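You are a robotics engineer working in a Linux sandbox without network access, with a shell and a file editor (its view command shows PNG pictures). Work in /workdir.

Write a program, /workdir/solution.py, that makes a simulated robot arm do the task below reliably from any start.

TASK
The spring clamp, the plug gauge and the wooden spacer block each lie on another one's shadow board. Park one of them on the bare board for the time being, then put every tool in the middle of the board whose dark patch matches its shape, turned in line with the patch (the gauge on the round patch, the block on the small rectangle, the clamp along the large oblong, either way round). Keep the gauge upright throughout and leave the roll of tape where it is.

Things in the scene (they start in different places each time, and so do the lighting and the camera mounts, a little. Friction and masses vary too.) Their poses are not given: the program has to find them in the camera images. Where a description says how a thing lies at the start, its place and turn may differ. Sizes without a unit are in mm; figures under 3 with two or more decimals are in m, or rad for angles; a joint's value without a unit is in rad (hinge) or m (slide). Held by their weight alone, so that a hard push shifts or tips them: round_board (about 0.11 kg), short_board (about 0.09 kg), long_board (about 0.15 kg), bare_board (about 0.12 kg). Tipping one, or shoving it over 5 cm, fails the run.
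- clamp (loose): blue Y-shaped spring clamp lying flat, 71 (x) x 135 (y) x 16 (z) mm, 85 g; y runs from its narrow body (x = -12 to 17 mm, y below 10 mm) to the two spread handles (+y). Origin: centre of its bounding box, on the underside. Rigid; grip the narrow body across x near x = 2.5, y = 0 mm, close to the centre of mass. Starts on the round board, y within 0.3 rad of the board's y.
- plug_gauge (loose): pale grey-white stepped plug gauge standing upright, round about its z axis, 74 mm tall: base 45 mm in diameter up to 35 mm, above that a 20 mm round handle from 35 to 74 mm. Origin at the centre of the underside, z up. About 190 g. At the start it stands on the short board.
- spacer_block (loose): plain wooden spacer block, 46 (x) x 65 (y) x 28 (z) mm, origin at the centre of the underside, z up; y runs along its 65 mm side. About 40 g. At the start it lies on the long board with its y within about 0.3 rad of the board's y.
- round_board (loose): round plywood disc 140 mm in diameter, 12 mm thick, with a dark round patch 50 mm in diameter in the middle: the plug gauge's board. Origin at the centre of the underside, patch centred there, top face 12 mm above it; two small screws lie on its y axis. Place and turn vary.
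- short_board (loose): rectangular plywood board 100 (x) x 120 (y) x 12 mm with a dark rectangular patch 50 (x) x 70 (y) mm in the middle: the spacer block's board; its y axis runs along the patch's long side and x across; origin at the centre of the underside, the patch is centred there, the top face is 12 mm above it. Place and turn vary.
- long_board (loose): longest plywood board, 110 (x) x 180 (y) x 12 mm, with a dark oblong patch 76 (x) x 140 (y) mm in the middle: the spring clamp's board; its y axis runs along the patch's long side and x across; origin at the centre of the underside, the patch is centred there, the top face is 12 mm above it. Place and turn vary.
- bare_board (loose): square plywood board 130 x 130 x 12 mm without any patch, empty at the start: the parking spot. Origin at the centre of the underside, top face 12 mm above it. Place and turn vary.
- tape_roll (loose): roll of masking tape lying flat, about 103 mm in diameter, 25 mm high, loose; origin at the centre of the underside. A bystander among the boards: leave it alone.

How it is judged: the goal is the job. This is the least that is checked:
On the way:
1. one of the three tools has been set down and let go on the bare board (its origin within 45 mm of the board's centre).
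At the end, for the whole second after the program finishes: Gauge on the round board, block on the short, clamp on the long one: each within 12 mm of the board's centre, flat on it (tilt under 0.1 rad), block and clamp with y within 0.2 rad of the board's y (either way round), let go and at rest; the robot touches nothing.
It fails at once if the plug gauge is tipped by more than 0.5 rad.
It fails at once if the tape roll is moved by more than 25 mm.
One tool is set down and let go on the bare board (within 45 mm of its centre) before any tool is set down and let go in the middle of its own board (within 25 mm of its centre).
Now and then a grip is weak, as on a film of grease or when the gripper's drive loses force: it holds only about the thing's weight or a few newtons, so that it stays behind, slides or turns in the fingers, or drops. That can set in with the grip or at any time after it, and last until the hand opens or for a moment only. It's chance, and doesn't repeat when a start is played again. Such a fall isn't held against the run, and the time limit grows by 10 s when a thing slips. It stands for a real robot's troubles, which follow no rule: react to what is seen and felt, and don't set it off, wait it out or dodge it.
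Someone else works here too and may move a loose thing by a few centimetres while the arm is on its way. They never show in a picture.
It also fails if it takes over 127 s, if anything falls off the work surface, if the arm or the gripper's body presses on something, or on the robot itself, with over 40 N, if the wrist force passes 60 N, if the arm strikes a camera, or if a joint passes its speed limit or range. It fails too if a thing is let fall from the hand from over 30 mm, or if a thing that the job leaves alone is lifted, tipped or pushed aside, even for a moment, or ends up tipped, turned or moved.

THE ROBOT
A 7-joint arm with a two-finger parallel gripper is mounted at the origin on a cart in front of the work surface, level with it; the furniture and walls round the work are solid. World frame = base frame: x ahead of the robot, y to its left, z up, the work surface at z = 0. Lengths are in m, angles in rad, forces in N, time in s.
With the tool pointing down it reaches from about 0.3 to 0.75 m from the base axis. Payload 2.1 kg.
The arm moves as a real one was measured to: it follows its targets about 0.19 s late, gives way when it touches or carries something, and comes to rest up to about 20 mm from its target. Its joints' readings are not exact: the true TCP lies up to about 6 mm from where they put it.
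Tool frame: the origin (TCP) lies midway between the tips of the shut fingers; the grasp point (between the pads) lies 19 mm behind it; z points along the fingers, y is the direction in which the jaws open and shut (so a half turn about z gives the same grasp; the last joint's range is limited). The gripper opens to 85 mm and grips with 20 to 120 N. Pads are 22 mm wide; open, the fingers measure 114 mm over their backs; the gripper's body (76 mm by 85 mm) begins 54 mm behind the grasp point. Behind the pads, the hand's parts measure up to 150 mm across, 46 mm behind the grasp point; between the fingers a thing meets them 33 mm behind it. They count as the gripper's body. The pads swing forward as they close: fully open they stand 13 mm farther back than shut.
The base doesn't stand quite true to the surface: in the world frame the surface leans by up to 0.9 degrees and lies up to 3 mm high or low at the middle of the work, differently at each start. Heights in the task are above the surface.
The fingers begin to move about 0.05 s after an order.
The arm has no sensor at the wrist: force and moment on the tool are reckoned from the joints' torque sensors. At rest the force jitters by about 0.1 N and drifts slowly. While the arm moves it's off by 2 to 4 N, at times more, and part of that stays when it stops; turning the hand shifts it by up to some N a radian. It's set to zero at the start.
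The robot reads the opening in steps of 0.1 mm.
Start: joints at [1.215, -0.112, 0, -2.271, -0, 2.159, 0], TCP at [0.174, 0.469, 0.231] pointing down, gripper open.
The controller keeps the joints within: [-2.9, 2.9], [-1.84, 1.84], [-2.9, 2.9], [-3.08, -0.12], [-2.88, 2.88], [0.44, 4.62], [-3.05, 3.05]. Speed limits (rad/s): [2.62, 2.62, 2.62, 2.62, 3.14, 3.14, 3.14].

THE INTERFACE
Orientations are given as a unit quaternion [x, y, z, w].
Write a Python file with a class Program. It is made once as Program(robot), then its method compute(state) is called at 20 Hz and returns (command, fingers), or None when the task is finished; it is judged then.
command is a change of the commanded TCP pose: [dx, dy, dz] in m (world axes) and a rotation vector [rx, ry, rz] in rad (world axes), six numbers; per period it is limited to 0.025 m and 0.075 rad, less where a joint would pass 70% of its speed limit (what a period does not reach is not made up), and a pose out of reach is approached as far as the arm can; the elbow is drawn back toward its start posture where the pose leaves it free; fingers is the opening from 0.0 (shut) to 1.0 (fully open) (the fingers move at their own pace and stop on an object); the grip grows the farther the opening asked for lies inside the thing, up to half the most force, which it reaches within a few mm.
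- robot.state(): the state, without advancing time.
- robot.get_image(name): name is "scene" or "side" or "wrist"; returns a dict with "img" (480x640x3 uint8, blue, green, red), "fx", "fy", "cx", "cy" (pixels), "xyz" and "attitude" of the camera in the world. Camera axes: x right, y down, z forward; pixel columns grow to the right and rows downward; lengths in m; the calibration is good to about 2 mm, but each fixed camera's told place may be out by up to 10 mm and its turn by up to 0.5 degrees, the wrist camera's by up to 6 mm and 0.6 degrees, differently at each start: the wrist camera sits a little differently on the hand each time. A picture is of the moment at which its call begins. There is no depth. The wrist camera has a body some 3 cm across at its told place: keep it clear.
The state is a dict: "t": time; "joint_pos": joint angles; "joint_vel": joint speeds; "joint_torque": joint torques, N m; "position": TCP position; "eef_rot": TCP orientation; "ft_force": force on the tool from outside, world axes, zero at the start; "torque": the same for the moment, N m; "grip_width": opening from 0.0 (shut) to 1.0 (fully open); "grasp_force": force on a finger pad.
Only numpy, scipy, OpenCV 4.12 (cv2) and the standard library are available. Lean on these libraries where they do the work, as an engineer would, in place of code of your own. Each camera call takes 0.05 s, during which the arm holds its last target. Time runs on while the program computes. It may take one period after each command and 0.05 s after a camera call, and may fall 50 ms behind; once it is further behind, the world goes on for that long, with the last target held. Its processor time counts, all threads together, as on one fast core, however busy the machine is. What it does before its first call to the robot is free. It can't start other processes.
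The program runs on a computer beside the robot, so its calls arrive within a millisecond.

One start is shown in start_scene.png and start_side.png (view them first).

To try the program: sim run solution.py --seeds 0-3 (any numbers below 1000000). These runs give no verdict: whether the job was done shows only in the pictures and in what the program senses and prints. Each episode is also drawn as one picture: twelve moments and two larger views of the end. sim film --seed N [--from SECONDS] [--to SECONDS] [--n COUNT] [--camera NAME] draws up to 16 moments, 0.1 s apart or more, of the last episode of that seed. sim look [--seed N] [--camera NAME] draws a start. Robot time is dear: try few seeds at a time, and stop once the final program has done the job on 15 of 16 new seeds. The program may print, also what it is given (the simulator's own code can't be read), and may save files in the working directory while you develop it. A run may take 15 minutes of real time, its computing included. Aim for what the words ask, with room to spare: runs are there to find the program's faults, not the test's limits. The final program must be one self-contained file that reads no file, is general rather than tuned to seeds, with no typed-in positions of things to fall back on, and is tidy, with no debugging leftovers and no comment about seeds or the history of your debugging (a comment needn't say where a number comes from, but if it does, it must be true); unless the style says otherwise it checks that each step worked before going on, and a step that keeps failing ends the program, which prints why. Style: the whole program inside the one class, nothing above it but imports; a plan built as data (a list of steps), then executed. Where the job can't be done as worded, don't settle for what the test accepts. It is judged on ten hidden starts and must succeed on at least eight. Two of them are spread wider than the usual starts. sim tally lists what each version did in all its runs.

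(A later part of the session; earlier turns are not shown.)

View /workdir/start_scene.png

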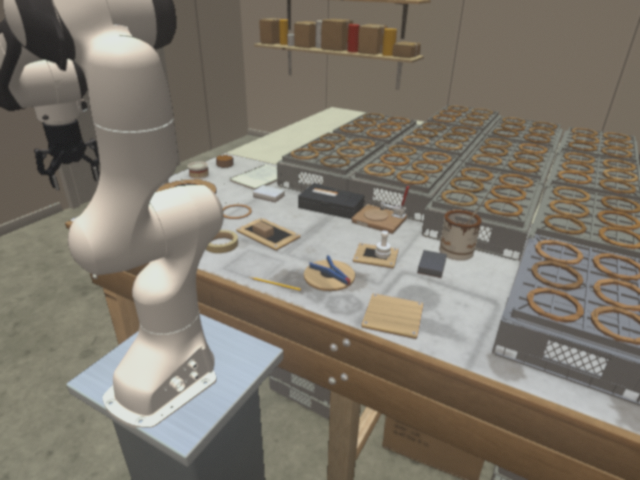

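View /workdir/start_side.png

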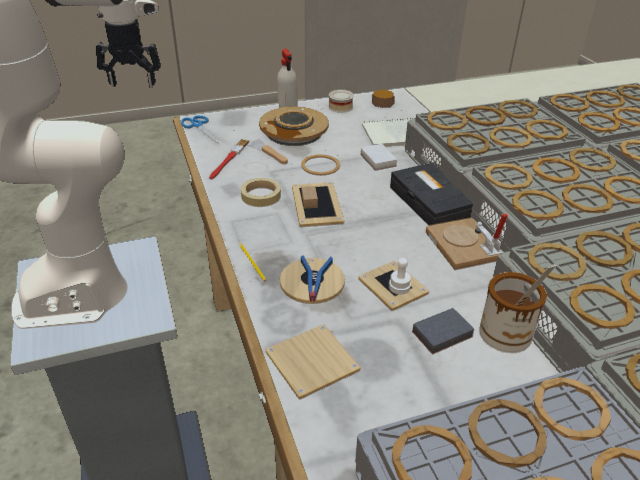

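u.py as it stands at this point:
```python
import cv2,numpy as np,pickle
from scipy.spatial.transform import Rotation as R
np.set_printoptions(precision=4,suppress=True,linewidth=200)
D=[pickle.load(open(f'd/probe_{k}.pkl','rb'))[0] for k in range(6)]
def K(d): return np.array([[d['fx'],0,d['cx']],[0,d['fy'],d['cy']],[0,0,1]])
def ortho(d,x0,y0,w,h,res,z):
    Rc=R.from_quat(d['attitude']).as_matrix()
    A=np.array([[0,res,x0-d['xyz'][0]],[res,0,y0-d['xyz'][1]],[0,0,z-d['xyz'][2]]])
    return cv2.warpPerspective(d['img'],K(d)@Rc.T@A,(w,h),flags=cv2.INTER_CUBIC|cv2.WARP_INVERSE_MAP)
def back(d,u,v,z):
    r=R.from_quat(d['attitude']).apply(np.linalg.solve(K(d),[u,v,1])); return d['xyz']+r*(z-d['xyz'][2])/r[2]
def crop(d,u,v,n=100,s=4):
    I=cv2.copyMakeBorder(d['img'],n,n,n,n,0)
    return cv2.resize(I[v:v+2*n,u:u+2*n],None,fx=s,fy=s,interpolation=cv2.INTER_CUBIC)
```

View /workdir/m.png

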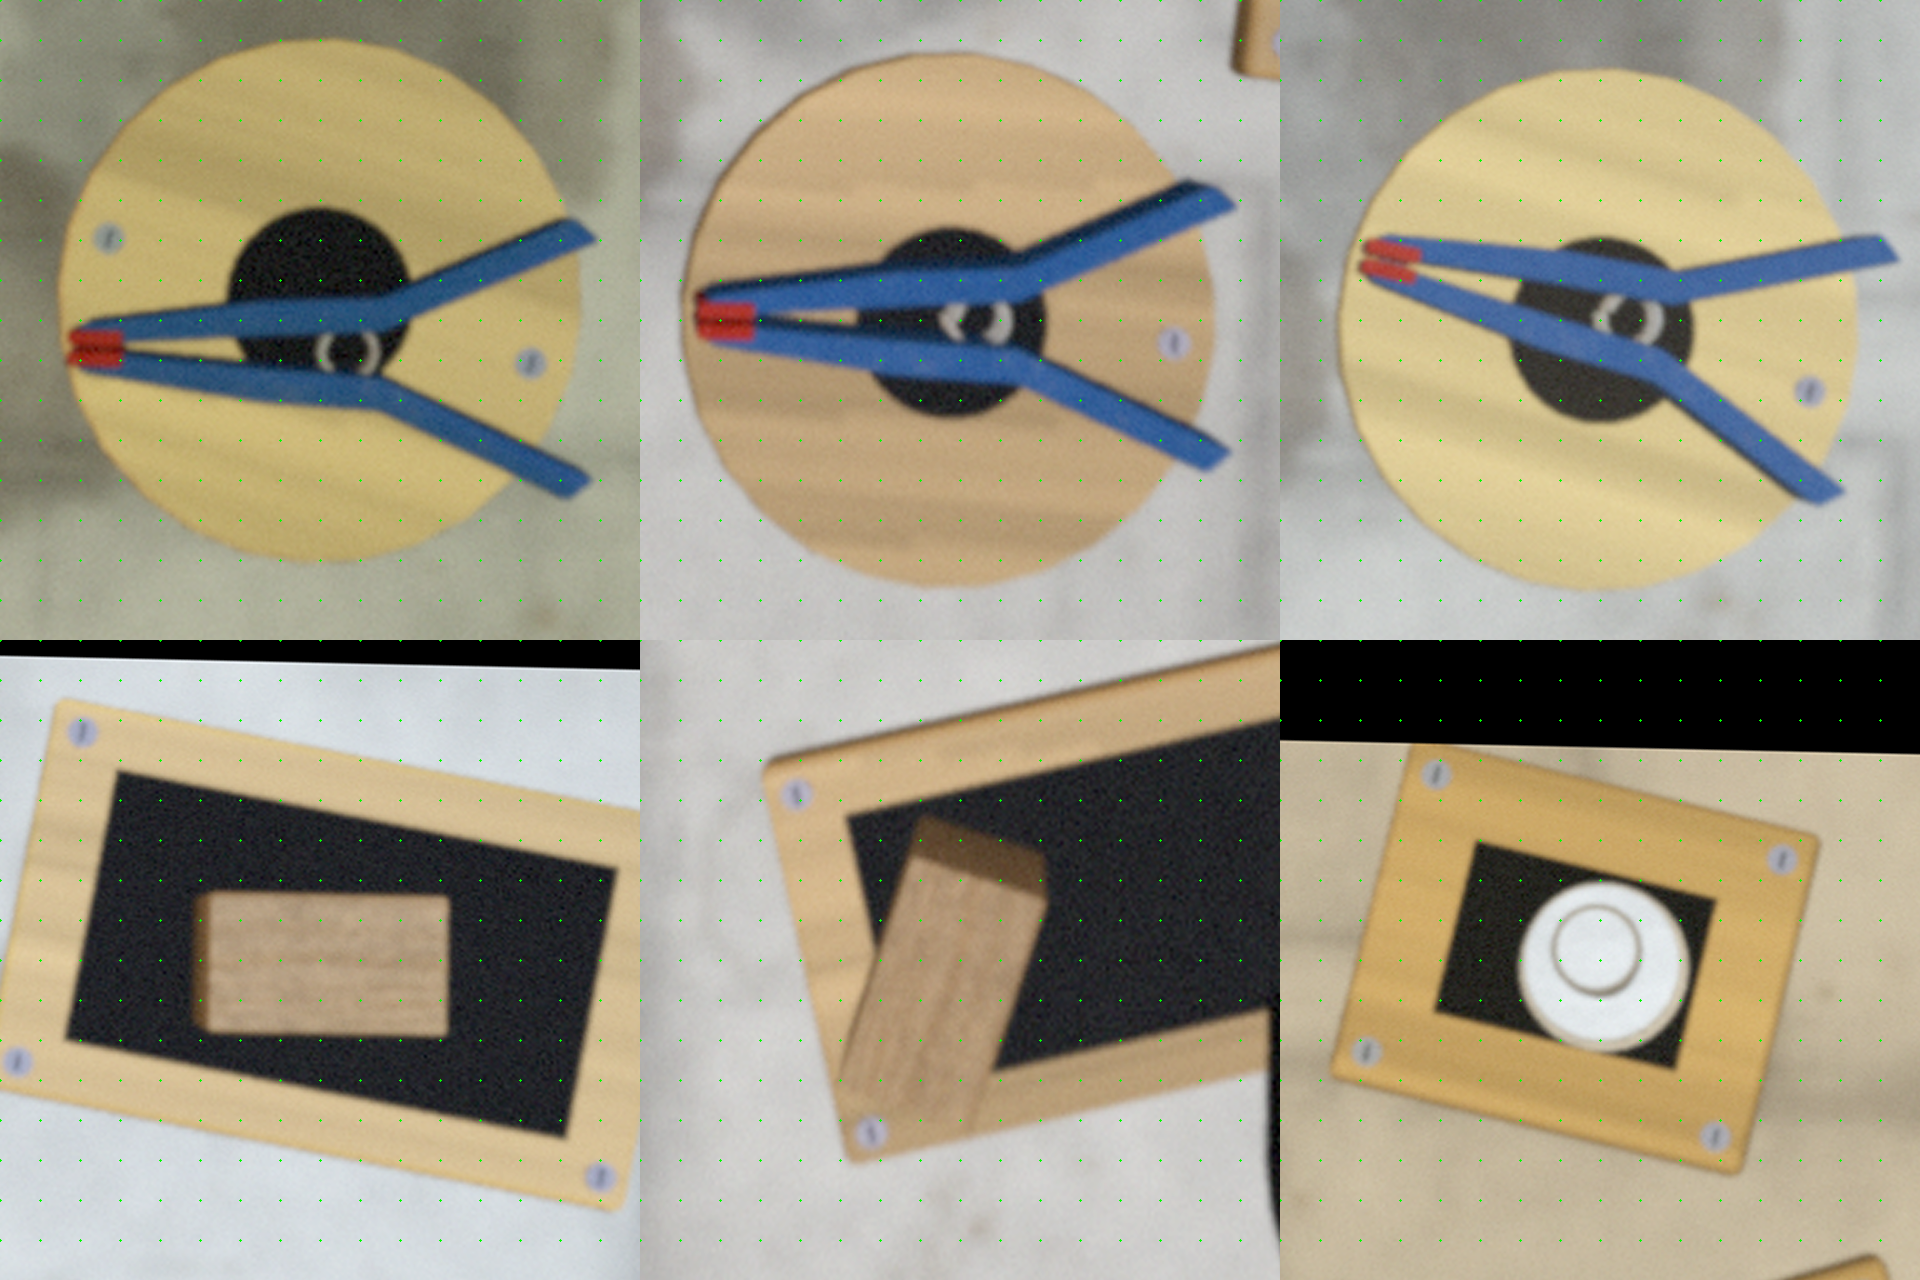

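```bash
cd /workdir; cat > per.py <<'E'
import cv2
import numpy as np
from scipy.spatial.transform import Rotation


class Program:
    BOARD_TOP = 0.012
    BOARDS = ("round", "short", "long", "bare")
    WOOD, SHADE, BLUE, PALE, DARK = range(5)

    # ---- shape models
    def outline(self, corners, z, colour, gap, hole=False, closed=True):
        """Edge elements round a level face; corners run anticlockwise."""
        corners = np.asarray(corners, float)
        rows = []
        for a, b in list(zip(corners, np.roll(corners, -1, 0)))[:None if closed else -1]:
            length = np.linalg.norm(b - a)
            inward = np.array([a[1] - b[1], b[0] - a[0]]) / length * (-1 if hole else 1)
            count = max(1, round(length / gap))
            for u in (np.arange(count) + 0.5) / count:
                rows.append([*(a + u * (b - a)), z, *inward, 0, 0, 0, 1, colour])
        return np.array(rows)

    @staticmethod
    def rectangle(x, y):
        return np.array([[-x, -y], [x, -y], [x, y], [-x, y]]) / 2

    @staticmethod
    def circle(diameter, count):
        angle = np.arange(count) * 2 * np.pi / count
        return np.c_[np.cos(angle), np.sin(angle)] * diameter / 2 / np.cos(np.pi / count)

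    def foot(self, corners, gap):
        """Edge elements where upright side faces meet the ground."""
        rows = self.outline(corners, 0, self.SHADE, gap)
        rows[:, 6:9] = -rows[:, 3:6]
        rows[:, 3:6] = [0, 0, 1]
        return rows

    def build_models(self):
        def board(rim, patch=None):
            parts = [self.outline(rim, 0.012, self.WOOD, 0.008)]
            if patch is not None:
                parts.append(self.outline(patch, 0.012, self.WOOD, 0.008, hole=True))
            return parts
        arm = np.array([[.0015, -.053], [.0065, -.063], [.0142, .011], [.035, .060], [.0305, .0665], [.006, .013]])
        block = self.rectangle(0.036, 0.060)
        pad = np.array([[-.011, .0425], [.011, .0425]])
        parts = {
            "round": board(self.circle(0.140, 56), self.circle(0.050, 20)),
            "short": board(self.rectangle(0.100, 0.120), self.rectangle(0.050, 0.070)),
            "long": board(self.rectangle(0.110, 0.180), self.rectangle(0.076, 0.140)),
            "bare": board(self.rectangle(0.130, 0.130)),
            "tape": [self.outline(self.circle(0.102, 40), 0.025, self.WOOD, 0.008),
                     self.outline(self.circle(0.076, 30), 0.025, self.WOOD, 0.008, hole=True)],
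            "clamp": [self.outline(arm, 0.016, self.BLUE, 0.007),
                      self.outline(arm[::-1] * [-1, 1], 0.016, self.BLUE, 0.007)],
            "block": [self.outline(block, 0.028, self.WOOD, 0.004), self.foot(block, 0.004)],
            "gauge": [self.outline(self.circle(0.040, 32), 0.035, self.PALE, 0.004),
                      self.outline(self.circle(0.018, 16), 0.074, self.PALE, 0.004),
                      self.foot(self.circle(0.045, 32), 0.004)],
        }
        return {name: np.vstack(rows) for name, rows in parts.items()}

    # ---- pictures
    @staticmethod
    def ramp(value, low, high):
        return np.clip((value - low) / (high - low), 0, 1)

    def make_view(self, shot, white, shift):
        image = cv2.GaussianBlur(shot["img"].astype(np.float32), (0, 0), 0.8) / white
        light = cv2.transform(image, np.full((1, 3), 1 / 3))
        warm = (image[..., 2] - image[..., 0]) / (3 * light + 0.1)
        woody = self.ramp(warm, 0.04, 0.08)
        colours = np.stack([
            woody * self.ramp(light, 0.5, 0.65),
            self.ramp(warm, -0.04, 0.0) * self.ramp(light, 0.15, 0.22) * self.ramp(light, 0.85, 0.7),
            self.ramp(warm, -0.11, -0.18) * self.ramp(light, 0.25, 0.35) * self.ramp(light, 1.0, 0.85),
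            (1 - woody) * self.ramp(light, 0.85, 1.0),
            self.ramp(light, 0.65, 0.5)])
        dark = (light < 0.5).astype(np.uint8)
        dark[:285] = 0
        dark[-1] = 1
        labels = cv2.connectedComponents(dark)[1]
        hand = cv2.morphologyEx((labels == labels[-1, 0]).astype(np.uint8), cv2.MORPH_CLOSE, np.ones((15, 15)))
        clear = 1 - cv2.dilate(hand, np.ones((7, 7)))
        clear[[0, -1]] = clear[:, [0, -1]] = 0
        turn = Rotation.from_quat(shot["attitude"]).as_matrix()
        lens = np.array([[shot["fx"], 0, shot["cx"]], [0, shot["fy"], shot["cy"]], [0, 0, 1]])
        return {"image": image, "colours": colours, "clear": clear.astype(bool),
                "eye": shot["xyz"] + turn @ shift, "matrix": lens @ turn.T}

    @staticmethod
    def project(view, points):
        h = (points - view["eye"]) @ view["matrix"].T
        return h[..., :2] / h[..., 2:]

    def score(self, view, model, poses, probe):
        """Share of the model's edges seen at each pose (x, y, z, yaw), and the share in view."""
        poses = poses.astype(np.float32)
        model = model.astype(np.float32)
        cos, sin = np.cos(poses[:, 3:]), np.sin(poses[:, 3:])
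        matrix = view["matrix"].astype(np.float32)
        ray = poses[:, :3] - view["eye"].astype(np.float32)
        origin = ray @ matrix.T
        basis = [cos * matrix[:, 0] + sin * matrix[:, 1], cos * matrix[:, 1] - sin * matrix[:, 0],
                 np.broadcast_to(matrix[:, 2], origin.shape), origin]
        basis = np.stack(basis, 2).transpose(1, 0, 2)
        height, width = view["clear"].shape

        def pixels(points):
            u, v, w = basis @ np.c_[points, np.ones(len(points), np.float32)].T
            return (np.clip(v / w + 0.5, 0, height - 1).astype(np.int32) * width
                    + np.clip(u / w + 0.5, 0, width - 1).astype(np.int32))

        reach = probe * model[:, 3:6] * (1 + model[:, 5:6])
        inside, outside = pixels(model[:, :3] + reach), pixels(model[:, :3] - reach)
        back = -np.c_[cos * ray[:, :1] + sin * ray[:, 1:2], cos * ray[:, 1:2] - sin * ray[:, :1], ray[:, 2:3]]
        facing = back @ model[:, 6:9].T - (model[:, :3] * model[:, 6:9]).sum(1) > 0.15 * back[:, 2:]
        clear = view["clear"].ravel()
        seen = facing & clear[inside] & clear[outside]
        contrast = sum(np.abs(channel.take(inside) - channel.take(outside))
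                       for channel in view["image"].reshape(-1, 3).T[::2].copy())
        match = view["colours"].take(inside + model[:, 9].astype(np.int32) * height * width)
        hits = (match * np.minimum(contrast / 0.25, 1) * seen).sum(1)
        total, visible = facing.sum(1), seen.sum(1)
        return (hits + 0.35 * (total - visible)) / total, visible / total

    def refine(self, view, model, pose, sigma, reaches):
        """Fit a pose to the edges in the picture; sigma: prior spread of x, y, z, roll, pitch, yaw."""
        start = np.r_[pose[:3], 0, 0, pose[3]]
        state = start.copy()
        along = np.cross(model[:, 3:6], model[:, 6:9])
        for reach in reaches:
            turn = Rotation.from_euler("zyx", state[:2:-1]).as_matrix()
            arms = model[:, :3] @ turn.T
            points = arms + state[:3]
            pixel = self.project(view, points)
            tangent = self.project(view, points + 0.001 * along @ turn.T) - pixel
            normal = tangent[:, ::-1] * [1, -1] / np.linalg.norm(tangent, axis=1, keepdims=True)
            inward = self.project(view, points + 0.001 * model[:, 3:6] @ turn.T) - pixel
            normal *= np.sign((normal * inward).sum(1))[:, None]
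            to_eye = view["eye"] - points
            facing = (to_eye * (model[:, 6:9] @ turn.T)).sum(1) > 0.15 * np.abs(to_eye[:, 2])
            span = max(2.0, reach * np.median(np.linalg.norm(tangent, axis=1)) / 0.001)
            offsets = np.arange(-np.ceil(span) - 3, np.ceil(span) + 3.1, 0.5)
            grid = (pixel[:, None] + offsets[:, None] * normal[:, None]).astype(np.float32)
            profile = cv2.remap(view["image"], grid, None, cv2.INTER_LINEAR, borderMode=cv2.BORDER_REPLICATE)
            slope = np.linalg.norm(profile[:, 8:-4] - profile[:, 4:-8], axis=2)
            column = np.clip(np.rint(grid[..., 0]).astype(int), 0, 639)
            row = np.clip(np.rint(grid[..., 1]).astype(int), 0, 479)
            match = view["colours"][model[:, 9:].astype(int), row, column][:, 11:-1]
            offsets = offsets[6:-6]
            peak = np.zeros(slope.shape, bool)
            peak[:, 1:-1] = (slope[:, 1:-1] >= slope[:, :-2]) & (slope[:, 1:-1] > slope[:, 2:])
            merit = peak * np.minimum(slope, 0.2) * (match + 0.02) * np.exp(-0.5 * (offsets / span) ** 2)
            best = np.clip(merit.argmax(1), 1, len(offsets) - 2)
            index = np.arange(len(model))
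            left, middle, right = (slope[index, best + k] for k in (-1, 0, 1))
            miss = offsets[best] + 0.25 * (right - left) / np.maximum(2 * middle - left - right, 1e-3)
            seen = facing & view["clear"][row, column][:, 6:-6].all(1)
            weight = seen * self.ramp(merit[index, best], 0.02, 0.1)
            lever = np.stack([((self.project(view, points + 1e-4 * axis) - pixel) * normal).sum(1) / 1e-4
                              for axis in np.eye(3)], 1)
            jacobian = np.c_[lever, np.cross(arms, lever)]
            prior = np.diag(1 / np.square(sigma))
            step = np.zeros(6)
            for scale in (span / 2, span / 4, 0.6, 0.6):
                w = weight / (1 + ((miss - jacobian @ step) / scale) ** 2) ** 2
                step = np.linalg.solve(jacobian.T @ (w[:, None] * jacobian) + prior,
                                       jacobian.T @ (w * miss) + prior @ (start - state))
            state += step
        agree = weight * (np.abs(miss - jacobian @ step) < 1.0)
        self.dbg = (state, miss - jacobian @ step, weight, pixel)
        return state[[0, 1, 2, 5]], agree.sum() / max(seen.sum(), 0.7 * facing.sum())

    # probe, grid, period, yaw step
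    SEARCH = {"round": (.006, .007, 0, 1), "short": (.006, .007, np.pi, .14), "long": (.006, .007, np.pi, .1),
              "bare": (.006, .007, np.pi / 2, .12), "tape": (.004, .005, 0, 1),
              "clamp": (.0035, .004, 2 * np.pi, .1), "block": (.003, .004, np.pi, .13), "gauge": (.003, .003, 0, 1)}

    def search(self, view, name, low, high, ground, sigma):
        model = self.models[name]
        probe, pitch, period, twist = self.SEARCH[name]
        x, y, yaw = np.meshgrid(np.arange(low[0], high[0], pitch), np.arange(low[1], high[1], pitch),
                                np.arange(0, period or 1, twist), indexing="ij")
        z = np.broadcast_to(ground(np.c_[x[..., 0].ravel(), y[..., 0].ravel()]).reshape(*x.shape[:2], 1), x.shape)
        poses = np.stack([x, y, z, yaw], -1).reshape(-1, 4)
        for stride, keep in ((len(model) // 9, max(300, len(poses) // 30)), (1, 200)):
            merit = self.score(view, model[::stride], poses, probe)[0]
            poses = poses[np.argsort(-merit)[:keep]]
        fits = []
        while len(poses) and len(fits) < 3:
            pose, agree = self.refine(view, model, poses[0], sigma, (1.3 * pitch, 0.7 * pitch, 0.002, 0.0015))
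            merit, visible = self.score(view, model, pose[None], 0.7 * probe)
            fits.append((agree * merit[0], pose, agree, merit[0], visible[0]))
            poses = poses[(np.linalg.norm(poses[:, :2] - poses[0, :2], axis=1) > 2 * pitch)
                          | (np.abs(np.sin(poses[:, 3] - poses[0, 3])) > 0.3)]
        return sorted(fits, key=lambda fit: -fit[0])
E
cat > t1.py <<'E'
from u import *
import time
from per import Program
cv2.setNumThreads(1)
P=Program(); P.models=P.build_models()
def draw(I,v,name,pose):
    m=P.models[name]; pts=R.from_euler('z',pose[3]).apply(m[:,:3])+pose[:3]
    for p in P.project(v,pts): cv2.circle(I,(int(round(p[0])),int(round(p[1]))),0,(0,255,0),-1)
rows=[]
for k in range(1,6):
    white=np.median(np.vstack([D[k][i]['img'][40:290].reshape(-1,3) for i in(2,3)]),0).astype(np.float32)
    print(k,white); row=[]
    for i in (2,3):
        t=time.time(); v=P.make_view(D[k][i],white,np.zeros(3)); I=D[k][i]['img'].copy(); print('view',time.time()-t)
        for n in P.models:
            t=time.time(); tool=n in('clamp','block','gauge')
            f=P.search(v,n,(.3,-.45),(.72,.42),lambda p:np.full(len(p),.012*tool),[1,1,.005,.02,.02,1 if P.SEARCH[n][2] else 1e-4])
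            print(i,n,f[0][1],np.array([f[0][0],*f[0][2:]]).round(2),[round(g[0],2) for g in f if np.linalg.norm(g[1][:2]-f[0][1][:2])>.01],round(time.time()-t,2))
            draw(I,v,n,f[0][1])
        row.append(I)
    rows.append(np.hstack(row)[:380])
cv2.imwrite('m.png',np.vstack(rows))
E
OMP_NUM_THREADS=1 python3 t1.py
```

View /workdir/m.png

```text
1 [122. 143. 157.]
view 0.0215146541595459
2 round [ 0.4553 -0.2981 -0.0003  0.    ] [0.12 0.26 0.46 0.18] [np.float64(0.08), np.float64(0.07)] 0.02
2 short [0.4601 0.1478 0.0015 2.8951] [0.97 0.98 1.   1.  ] [np.float64(0.27)] 0.2
2 long [ 0.5925 -0.0338  0.0112 -0.0101] [0.72 0.75 0.97 1.  ] [np.float64(0.38), np.float64(0.32)] 0.23
2 bare [0.6347 0.1669 0.0069 0.2791] [0.96 0.98 0.98 1.  ] [np.float64(0.08)] 0.08
2 tape [ 0.4429 -0.002   0.0012 -0.    ] [0.94 0.94 1.   1.  ] [np.float64(0.2)] 0.02
2 clamp [ 0.4784 -0.2985  0.012   5.7782] [0.02 0.05 0.37 0.08] [np.float64(0.01), np.float64(0.0)] 1.73
2 block [ 0.5914 -0.0613  0.0098  1.6853] [0.72 0.89 0.81 1.  ] [np.float64(0.28)] 0.49
2 gauge [ 0.4636  0.1578  0.0125 -0.    ] [0.54 0.58 0.93 1.  ] [] 0.04
view 0.00946044921875
3 round [ 0.457  -0.2972  0.0003  0.    ] [0.75 0.84 0.89 1.  ] [np.float64(0.1), np.float64(0.07)] 0.02
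3 short [ 0.4598  0.1397 -0.0028  2.9002] [0.71 0.79 0.9  1.  ] [np.float64(0.16), np.float64(0.13)] 0.12
3 long [ 0.5964 -0.0412 -0.0034 -0.0063] [0.96 0.96 1.   1.  ] [np.float64(0.33), np.float64(0.26)] 0.2
3 bare [0.6337 0.1579 0.0025 0.2785] [0.92 0.97 0.95 1.  ] [np.float64(0.22), np.float64(0.22)] 0.08
3 tape [ 0.4431 -0.006  -0.0045 -0.    ] [0.95 0.96 0.99 1.  ] [np.float64(0.15), np.float64(0.14)] 0.02
3 clamp [ 0.4555 -0.3006  0.0133  0.1257] [0.78 0.83 0.94 1.  ] [] 1.98
3 block [ 0.5898 -0.0606  0.0102  1.6974] [0.76 0.86 0.89 1.  ] [np.float64(0.26)] 0.58
3 gauge [ 0.4625  0.1497  0.0111 -0.    ] [0.43 0.52 0.82 1.  ] [np.float64(0.08)] 0.05
2 [143. 145. 151.]
view 0.01202702522277832
2 round [ 0.529  -0.0489  0.0008  0.    ] [0.65 0.79 0.82 1.  ] [np.float64(0.07)] 0.02
2 short [0.4222 0.0983 0.0073 3.0084] [0.95 0.96 0.98 1.  ] [np.float64(0.16)] 0.16
2 long [0.6226 0.1925 0.0038 0.2113] [0.78 0.84 0.92 1.  ] [np.float64(0.4), np.float64(0.26)] 0.25
2 bare [ 0.437   0.0993 -0.      1.4378] [0.18 0.42 0.42 1.  ] [np.float64(0.09), np.float64(0.07)] 0.1
2 tape [ 0.4482  0.2582  0.0034 -0.    ] [0.84 0.84 1.   1.  ] [np.float64(0.34)] 0.03
2 clamp [ 0.5259 -0.0483  0.0126 -0.0231] [0.69 0.73 0.94 1.  ] [] 2.1
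2 block [0.6349 0.1431 0.013  1.2258] [0.58 0.77 0.75 1.  ] [np.float64(0.28)] 0.62
2 gauge [0.4173 0.1001 0.0144 0.    ] [0.6  0.7  0.86 1.  ] [] 0.04
view 0.008752822875976562
3 round [ 0.5261 -0.049   0.0017  0.    ] [0.73 0.83 0.88 1.  ] [np.float64(0.08)] 0.02
3 short [ 0.4218  0.0965 -0.002   3.0146] [0.85 0.92 0.93 1.  ] [np.float64(0.12)] 0.14
3 long [ 0.6224  0.1884 -0.0026  0.2281] [0.78 0.84 0.93 1.  ] [np.float64(0.26), np.float64(0.25)] 0.21
3 bare [ 0.4453 -0.3217  0.0102  0.1683] [0.97 1.   0.97 1.  ] [np.float64(0.18)] 0.1
3 tape [ 0.4475  0.2545 -0.0002 -0.    ] [0.6  0.82 0.73 0.59] [np.float64(0.06)] 0.03
3 clamp [ 0.5241 -0.0475  0.0129 -0.0231] [0.6  0.65 0.92 1.  ] [] 1.82
3 block [0.6332 0.1434 0.0091 1.2485] [0.48 0.7  0.68 1.  ] [np.float64(0.13)] 0.6
3 gauge [0.4171 0.0992 0.013  0.    ] [0.45 0.49 0.91 1.  ] [] 0.05
3 [158. 156. 156.]
view 0.01255655288696289
2 round [ 0.6453 -0.1375 -0.0027 -0.    ] [0.51 0.67 0.76 0.88] [np.float64(0.06), np.float64(0.05)] 0.02
2 short [ 0.4387 -0.009   0.0012  2.8135] [0.87 0.88 0.99 1.  ] [np.float64(0.28), np.float64(0.15)] 0.17
2 long [ 0.4834  0.2586 -0.0012  2.9394] [0.99 1.   0.99 1.  ] [np.float64(0.38), np.float64(0.36)] 0.26
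2 bare [0.6489 0.1381 0.0035 1.7725] [0.95 1.   0.95 1.  ] [np.float64(0.09)] 0.1
2 tape [ 0.4317 -0.2296 -0.0005 -0.    ] [0.51 0.73 0.7  0.54] [np.float64(0.23), np.float64(0.2)] 0.03
2 clamp [ 0.6521 -0.1467  0.0125  0.0742] [0.72 0.81 0.88 0.97] [] 1.79
2 block [0.4844 0.2474 0.0158 3.1168] [0.95 1.   0.95 1.  ] [np.float64(0.22)] 0.47
2 gauge [ 0.4353 -0.0005  0.0143  0.    ] [0.54 0.6  0.9  1.  ] [np.float64(0.13)] 0.04
view 0.008489131927490234
3 round [ 0.6427 -0.14   -0.0031  0.    ] [0.57 0.7  0.82 1.  ] [np.float64(0.08), np.float64(0.06)] 0.02
3 short [ 0.4405 -0.0151 -0.006   2.817 ] [0.9  0.92 0.98 1.  ] [np.float64(0.19)] 0.13
3 long [ 0.4854  0.2556 -0.005   2.9409] [0.67 0.89 0.76 0.62] [np.float64(0.44), np.float64(0.36)] 0.2
3 bare [0.6488 0.1285 0.0019 0.1975] [0.89 0.95 0.94 1.  ] [np.float64(0.34)] 0.08
3 tape [ 0.4337 -0.2343 -0.0049 -0.    ] [0.91 0.94 0.97 1.  ] [np.float64(0.23)] 0.02
3 clamp [ 0.6518 -0.15    0.0126  0.0708] [0.8  0.87 0.91 1.  ] [] 1.42
3 block [0.4862 0.2426 0.0111 3.118 ] [0.76 1.   0.76 0.77] [np.float64(0.37), np.float64(0.18)] 0.5
3 gauge [ 0.4376 -0.0072  0.0113  0.    ] [0.63 0.68 0.92 1.  ] [] 0.04
4 [149. 153. 153.]
view 0.009846210479736328
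2 round [ 0.4617 -0.046  -0.0044 -0.    ] [0.72 0.84 0.85 1.  ] [np.float64(0.06), np.float64(0.04)] 0.02
2 short [0.683  0.0346 0.0006 2.9093] [0.75 0.85 0.88 1.  ] [np.float64(0.24), np.float64(0.16)] 0.13
2 long [ 0.3661 -0.287   0.0016  3.1058] [0.15 0.29 0.53 0.28] [np.float64(0.1)] 0.21
2 bare [ 0.4834  0.2368 -0.0033  1.4699] [0.99 1.   0.99 1.  ] [np.float64(0.06)] 0.08
2 tape [ 0.6765 -0.136   0.0023  0.    ] [0.67 0.88 0.76 0.64] [np.float64(0.36), np.float64(0.11)] 0.02
2 clamp [ 0.4566 -0.0422  0.012   6.0347] [0.65 0.71 0.93 1.  ] [] 1.61
2 block [ 0.393  -0.212   0.012   1.5381] [0.28 0.54 0.52 0.65] [np.float64(0.16), np.float64(0.04)] 0.48
2 gauge [ 0.6775  0.0579  0.0117 -0.    ] [0.53 0.65 0.82 1.  ] [] 0.04
view 0.009552478790283203
3 round [ 0.4601 -0.0466 -0.0092 -0.    ] [0.79 0.89 0.89 1.  ] [np.float64(0.08)] 0.02
3 short [ 0.6798  0.0281 -0.0031  2.9296] [0.51 0.71 0.71 0.82] [np.float64(0.17), np.float64(0.12)] 0.14
3 long [ 0.3647 -0.2911 -0.      3.1082] [0.89 0.9  0.99 1.  ] [np.float64(0.37), np.float64(0.37)] 0.2
3 bare [ 0.4811  0.2284 -0.0062  1.4742] [0.82 0.98 0.84 0.78] [] 0.08
3 tape [ 0.6742 -0.139  -0.0026 -0.    ] [0.89 0.94 0.95 1.  ] [np.float64(0.21), np.float64(0.05)] 0.02
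3 clamp [ 0.4547 -0.0477  0.0133  6.042 ] [0.72 0.83 0.86 1.  ] [] 1.58
3 block [ 0.3506 -0.2864  0.0125  0.1408] [0.71 0.81 0.88 1.  ] [np.float64(0.06)] 0.49
3 gauge [ 0.6729  0.0532  0.011  -0.    ] [0.48 0.59 0.81 1.  ] [] 0.04
5 [134. 137. 140.]
view 0.010671615600585938
2 round [ 0.432   0.1818 -0.0005  0.    ] [0.79 0.89 0.88 1.  ] [np.float64(0.1), np.float64(0.07)] 0.02
2 short [ 0.4421 -0.1575 -0.0008  0.1899] [0.77 0.85 0.9  1.  ] [np.float64(0.2), np.float64(0.13)] 0.16
2 long [0.6672 0.2138 0.0061 2.9778] [0.77 0.96 0.81 0.71] [np.float64(0.32)] 0.22
2 bare [ 0.6612 -0.0732  0.0004  0.0139] [0.91 0.97 0.94 0.94] [] 0.09
2 tape [0.4735 0.0231 0.0017 0.    ] [0.93 0.93 1.   1.  ] [np.float64(0.11), np.float64(0.06)] 0.02
2 clamp [0.4349 0.1715 0.014  6.1468] [0.8  0.87 0.92 1.  ] [] 1.66
2 block [0.6504 0.2337 0.0114 2.8992] [0.6  0.82 0.73 0.62] [np.float64(0.21)] 0.45
2 gauge [ 0.45   -0.153   0.0122  0.    ] [0.54 0.6  0.89 1.  ] [] 0.04
view 0.008230924606323242
3 round [ 0.4306  0.1816 -0.0074  0.    ] [0.72 0.86 0.84 1.  ] [np.float64(0.08)] 0.01
3 short [ 0.4401 -0.1594 -0.003   0.1937] [0.91 0.95 0.95 1.  ] [np.float64(0.14), np.float64(0.1)] 0.12
3 long [0.6616 0.2087 0.0059 2.972 ] [0.84 0.85 0.99 0.99] [np.float64(0.35)] 0.19
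3 bare [ 0.6566 -0.0733  0.0023  0.0234] [0.92 1.   0.92 0.89] [np.float64(0.31)] 0.07
3 tape [ 0.4718  0.0206 -0.0008  0.    ] [0.91 0.91 1.   1.  ] [np.float64(0.07), np.float64(0.06)] 0.02
3 clamp [0.4333 0.1667 0.0123 6.1488] [0.62 0.68 0.91 1.  ] [] 1.42
3 block [0.6474 0.2348 0.0095 2.9073] [0.7  0.86 0.81 1.  ] [np.float64(0.53)] 0.45
3 gauge [ 0.4496 -0.1531  0.0127 -0.    ] [0.43 0.52 0.82 1.  ] [] 0.03
```

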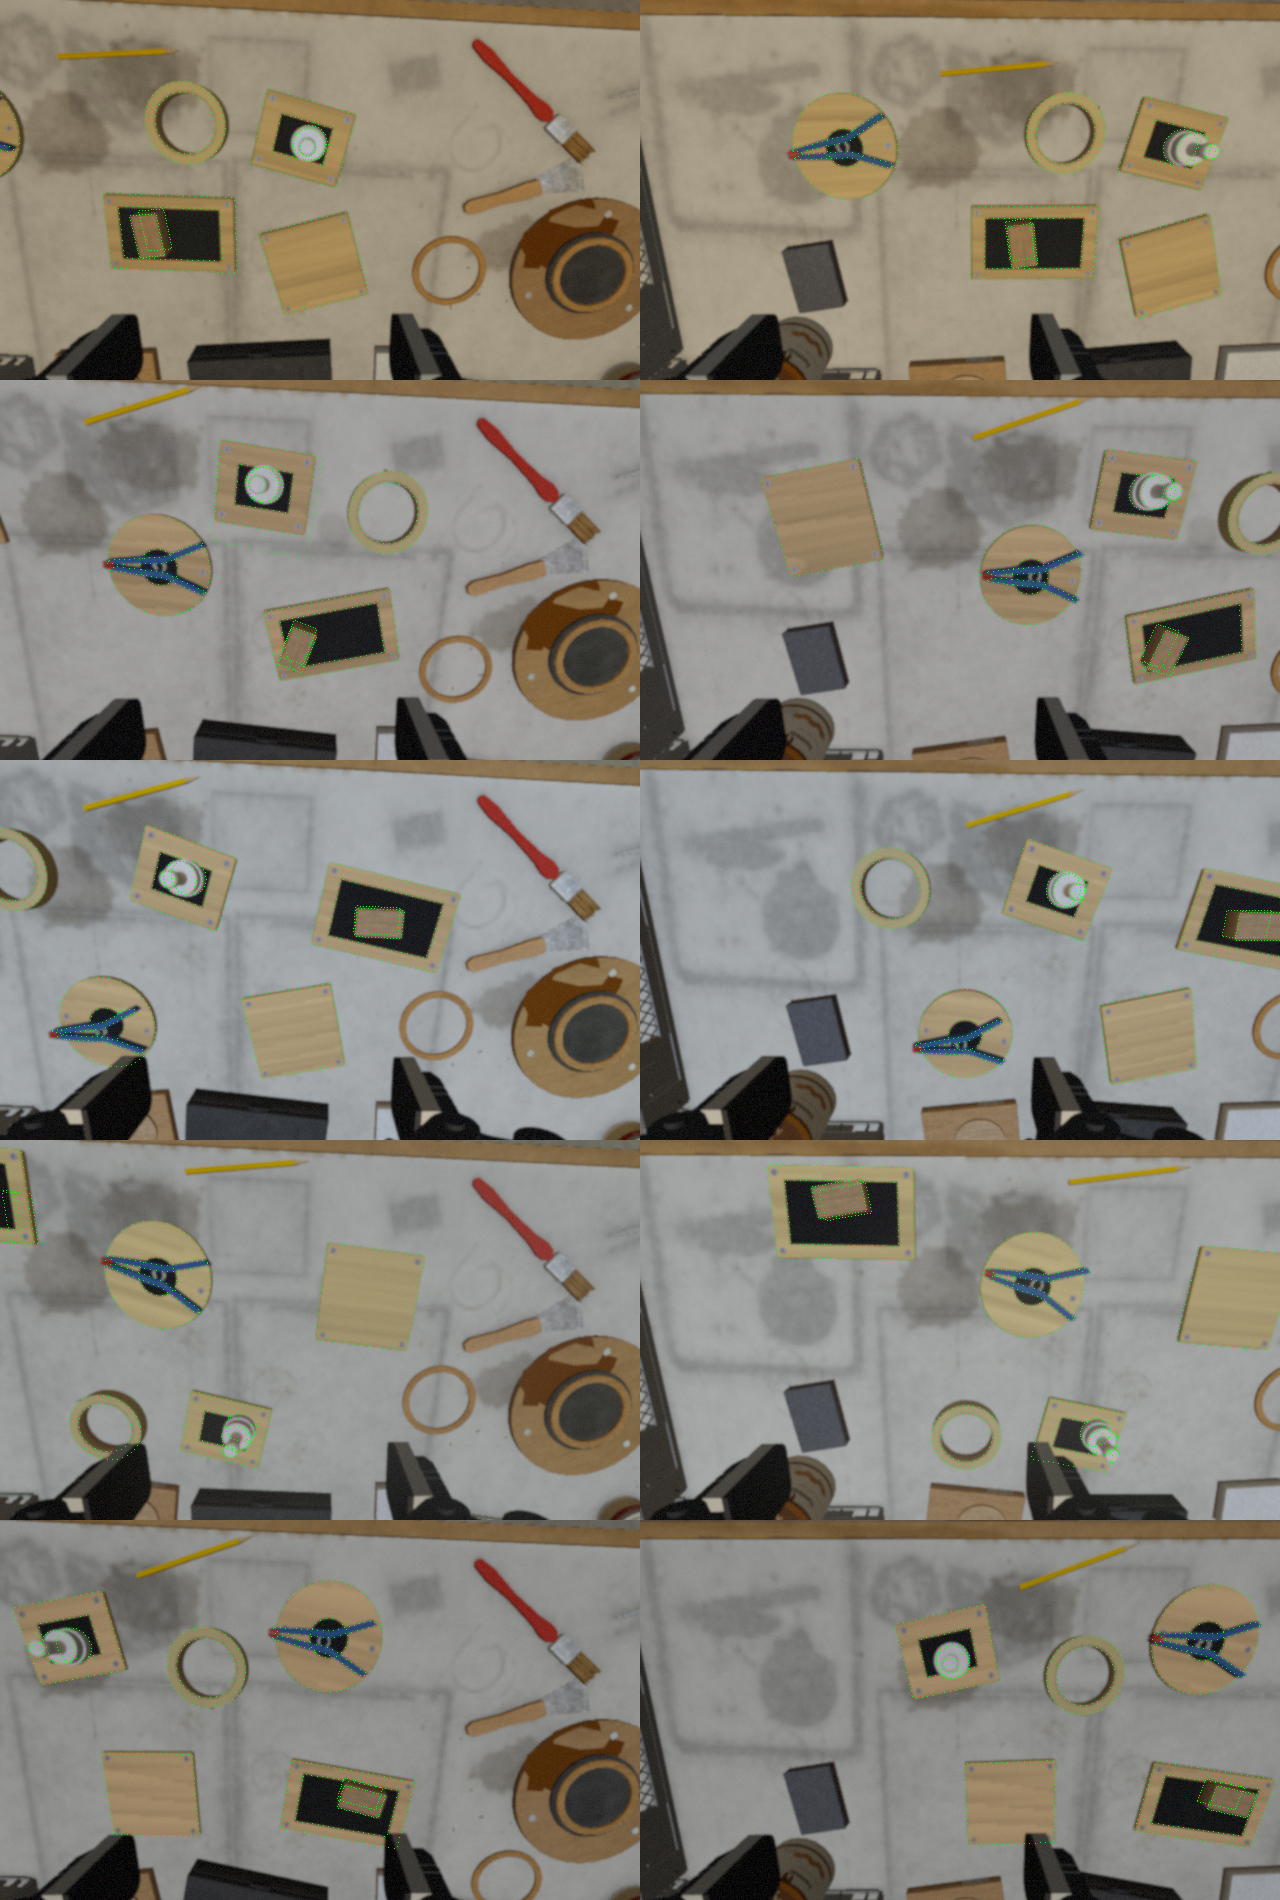

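```bash
cd /workdir; cat > t2.py <<'E'
from u import *
from per import Program
P=Program(); P.models=P.build_models()
def fingers():
    rows=[]
    for s in(-1,1):
        for y in np.linspace(.044,.0485,6): rows.append([-.011,s*y,.013,0,0,1,-1,0,0,4])
        for x in np.linspace(-.008,.008,6): rows.append([x,s*.0425,.013,0,0,1,0,-s,0,4])
        for z in np.linspace(.017,.035,6): rows.append([.011,s*.0425,z,-1,0,0,0,-s,0,4])
        for z in np.linspace(.015,.022,4): rows.append([-.011,s*.05,z,0,-s,0,-1,0,0,4])
    return np.array(rows)
F=fingers()
def calib(k,I=None):
    white=np.median(np.vstack([D[k][i]['img'][40:290].reshape(-1,3) for i in(3,4)]),0).astype(np.float32)
    d=dict(D[k][3]); H=R.from_quat(d['st']['eef_rot'])*R.from_euler('x',np.pi)
    d['img']=np.max([cv2.GaussianBlur(D[k][i]['img'],(0,0),.5) for i in (2,3,4)],0)
    d['xyz']=H.inv().apply(d['xyz']-d['st']['position']); d['attitude']=(H.inv()*R.from_quat(d['attitude'])).as_quat()
    v=P.make_view(d,white,np.zeros(3)); v['clear'][:]=True
    g=np.stack(np.meshgrid(*[np.arange(-.008,.0081,.001)]*3,[0]),-1).reshape(-1,4)
    pose=g[P.score(v,F,g,.001)[0].argmax()]
    pose,a=P.refine(v,F,pose,[.01,.01,.01,1e-4,1e-4,.005],(.002,.001,.001))
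    return d,v,pose,a,white
if __name__=='__main__':
  rows=[]
  for k in range(6):
    d,v,pose,a,_=calib(k); print(k,pose,a); print(P.dbg[1].round(1))
    I=cv2.resize(d['img'][280:440,60:500],None,fx=2,fy=2,interpolation=cv2.INTER_CUBIC)
    for p in P.dbg[3]: cv2.circle(I,(int((p[0]-60+.5)*2),int((p[1]-280+.5)*2)),1,(0,255,0),-1)
    rows.append(I)
  cv2.imwrite('m.png',np.hstack([np.vstack(rows[:3]),np.vstack(rows[3:])]))
E
python3 t2.py
```

View /workdir/m.png

```text
0 [ 0.008  -0.0029  0.006   0.0002] 0.22182295785203954
[  0.4   0.5 -27.4  -1.9   0.6   1.7   0.3  -1.2  -0.1  -1.6   0.6   0.9   0.9   0.8 -88.2   1.4   0.3   0.4   1.3   0.2  -1.   -1.    1.    0.3   2.2  -0.5   0.1  -0.8   2.6  -0.2   1.1   2.2   1.7
   2.6   1.   -1.4   2.1  -2.5   0.1   1.4   0.    0.1  -0.   -0.1]
1 [ 0.0049 -0.0028 -0.0021  0.0013] 0.5833333333333334
[ 0.1  0.1  0.1 -0.  -0.   0.  -2.7 -2.6 -2.6 -2.5 -2.5 -1.1  0.3 -0.1 -0.  -0.1 -0.3 -0.2 -0.8 -0.9 -0.8 -0.8  0.8 -0.3 -1.9 -0.1 -0.2 -0.2 -1.   0.6 -3.   1.6  2.7 -2.3  1.9  0.5 -1.  -0.1  2.6
  1.1  0.2  0.  -0.  -0. ]
2 [ 0.0055 -0.001   0.      0.0018] 0.4772727272727273
[  0.3   0.4   0.4   0.   -0.1  -0.1  -2.9 -24.5  -3.   -2.7  -2.7  -1.6   0.   -0.3  -0.1  -0.1  -0.1  -0.   -0.8  -0.7  -0.8  -0.9   2.8  -0.3  -0.2   0.8  -0.4  -1.1   1.7  -2.5   1.3   0.4  -1.2
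  -1.3  -2.7   0.2   0.3   0.    0.2  -1.9  -0.    0.2   0.1  -0.2]
3 [ 0.0007 -0.0016 -0.0077 -0.0008] 0.5675675675675675
[ 0.1  0.1  0.1 -0.1 -0.2 -0.2  2.6  2.8 -2.8 -3.1 -4.5 -1.9 -0.1 -0.1 -0.2 -0.3 -0.1 -0.3 -0.3 -0.4 -0.6 -0.3 -2.4  1.3 -2.5  1.6  0.7  0.6 -3.  -1.  -3.7  1.1  2.   1.1 -0.  -1.5  2.6  1.   1.4
  1.2 -0.1  0.2  0.2 -0. ]
4 [ 0.0045 -0.0028 -0.0093  0.0003] 0.5882352941176471
[-0.1  0.   0.2  0.1 -0.1 -0.  -2.5 -2.6 -2.6 -2.6 -2.5 -1.5  0.   0.1 -0.2 -0.3 -0.1 -0.1 -0.6 -0.9 -0.9 -0.7  1.3 -2.4 -1.  -0.8 -1.9 -2.   0.  -0.5  1.1  0.4  2.   1.5  0.1 -1.1  1.   0.4 -3.1
  2.   0.1  0.1  0.2 -0.3]
5 [ 0.002  -0.001   0.0033  0.0041] 0.4772727272727273
[  0.9   0.9   0.9   0.4   0.3   0.7  -1.9  -2.2  -2.   -1.9  -1.8  -0.3   1.5   2.4   2.4   2.4   2.5   0.3   0.1  -0.2  -0.1  -0.1  -0.   -0.1  -0.2  -0.2  -0.2  -0.2   1.1   1.    1.4   1.2   1.2
   1.7 -13.1  -5.1  -3.2   1.3  -2.    1.    0.1   0.3   0.    0. ]
```

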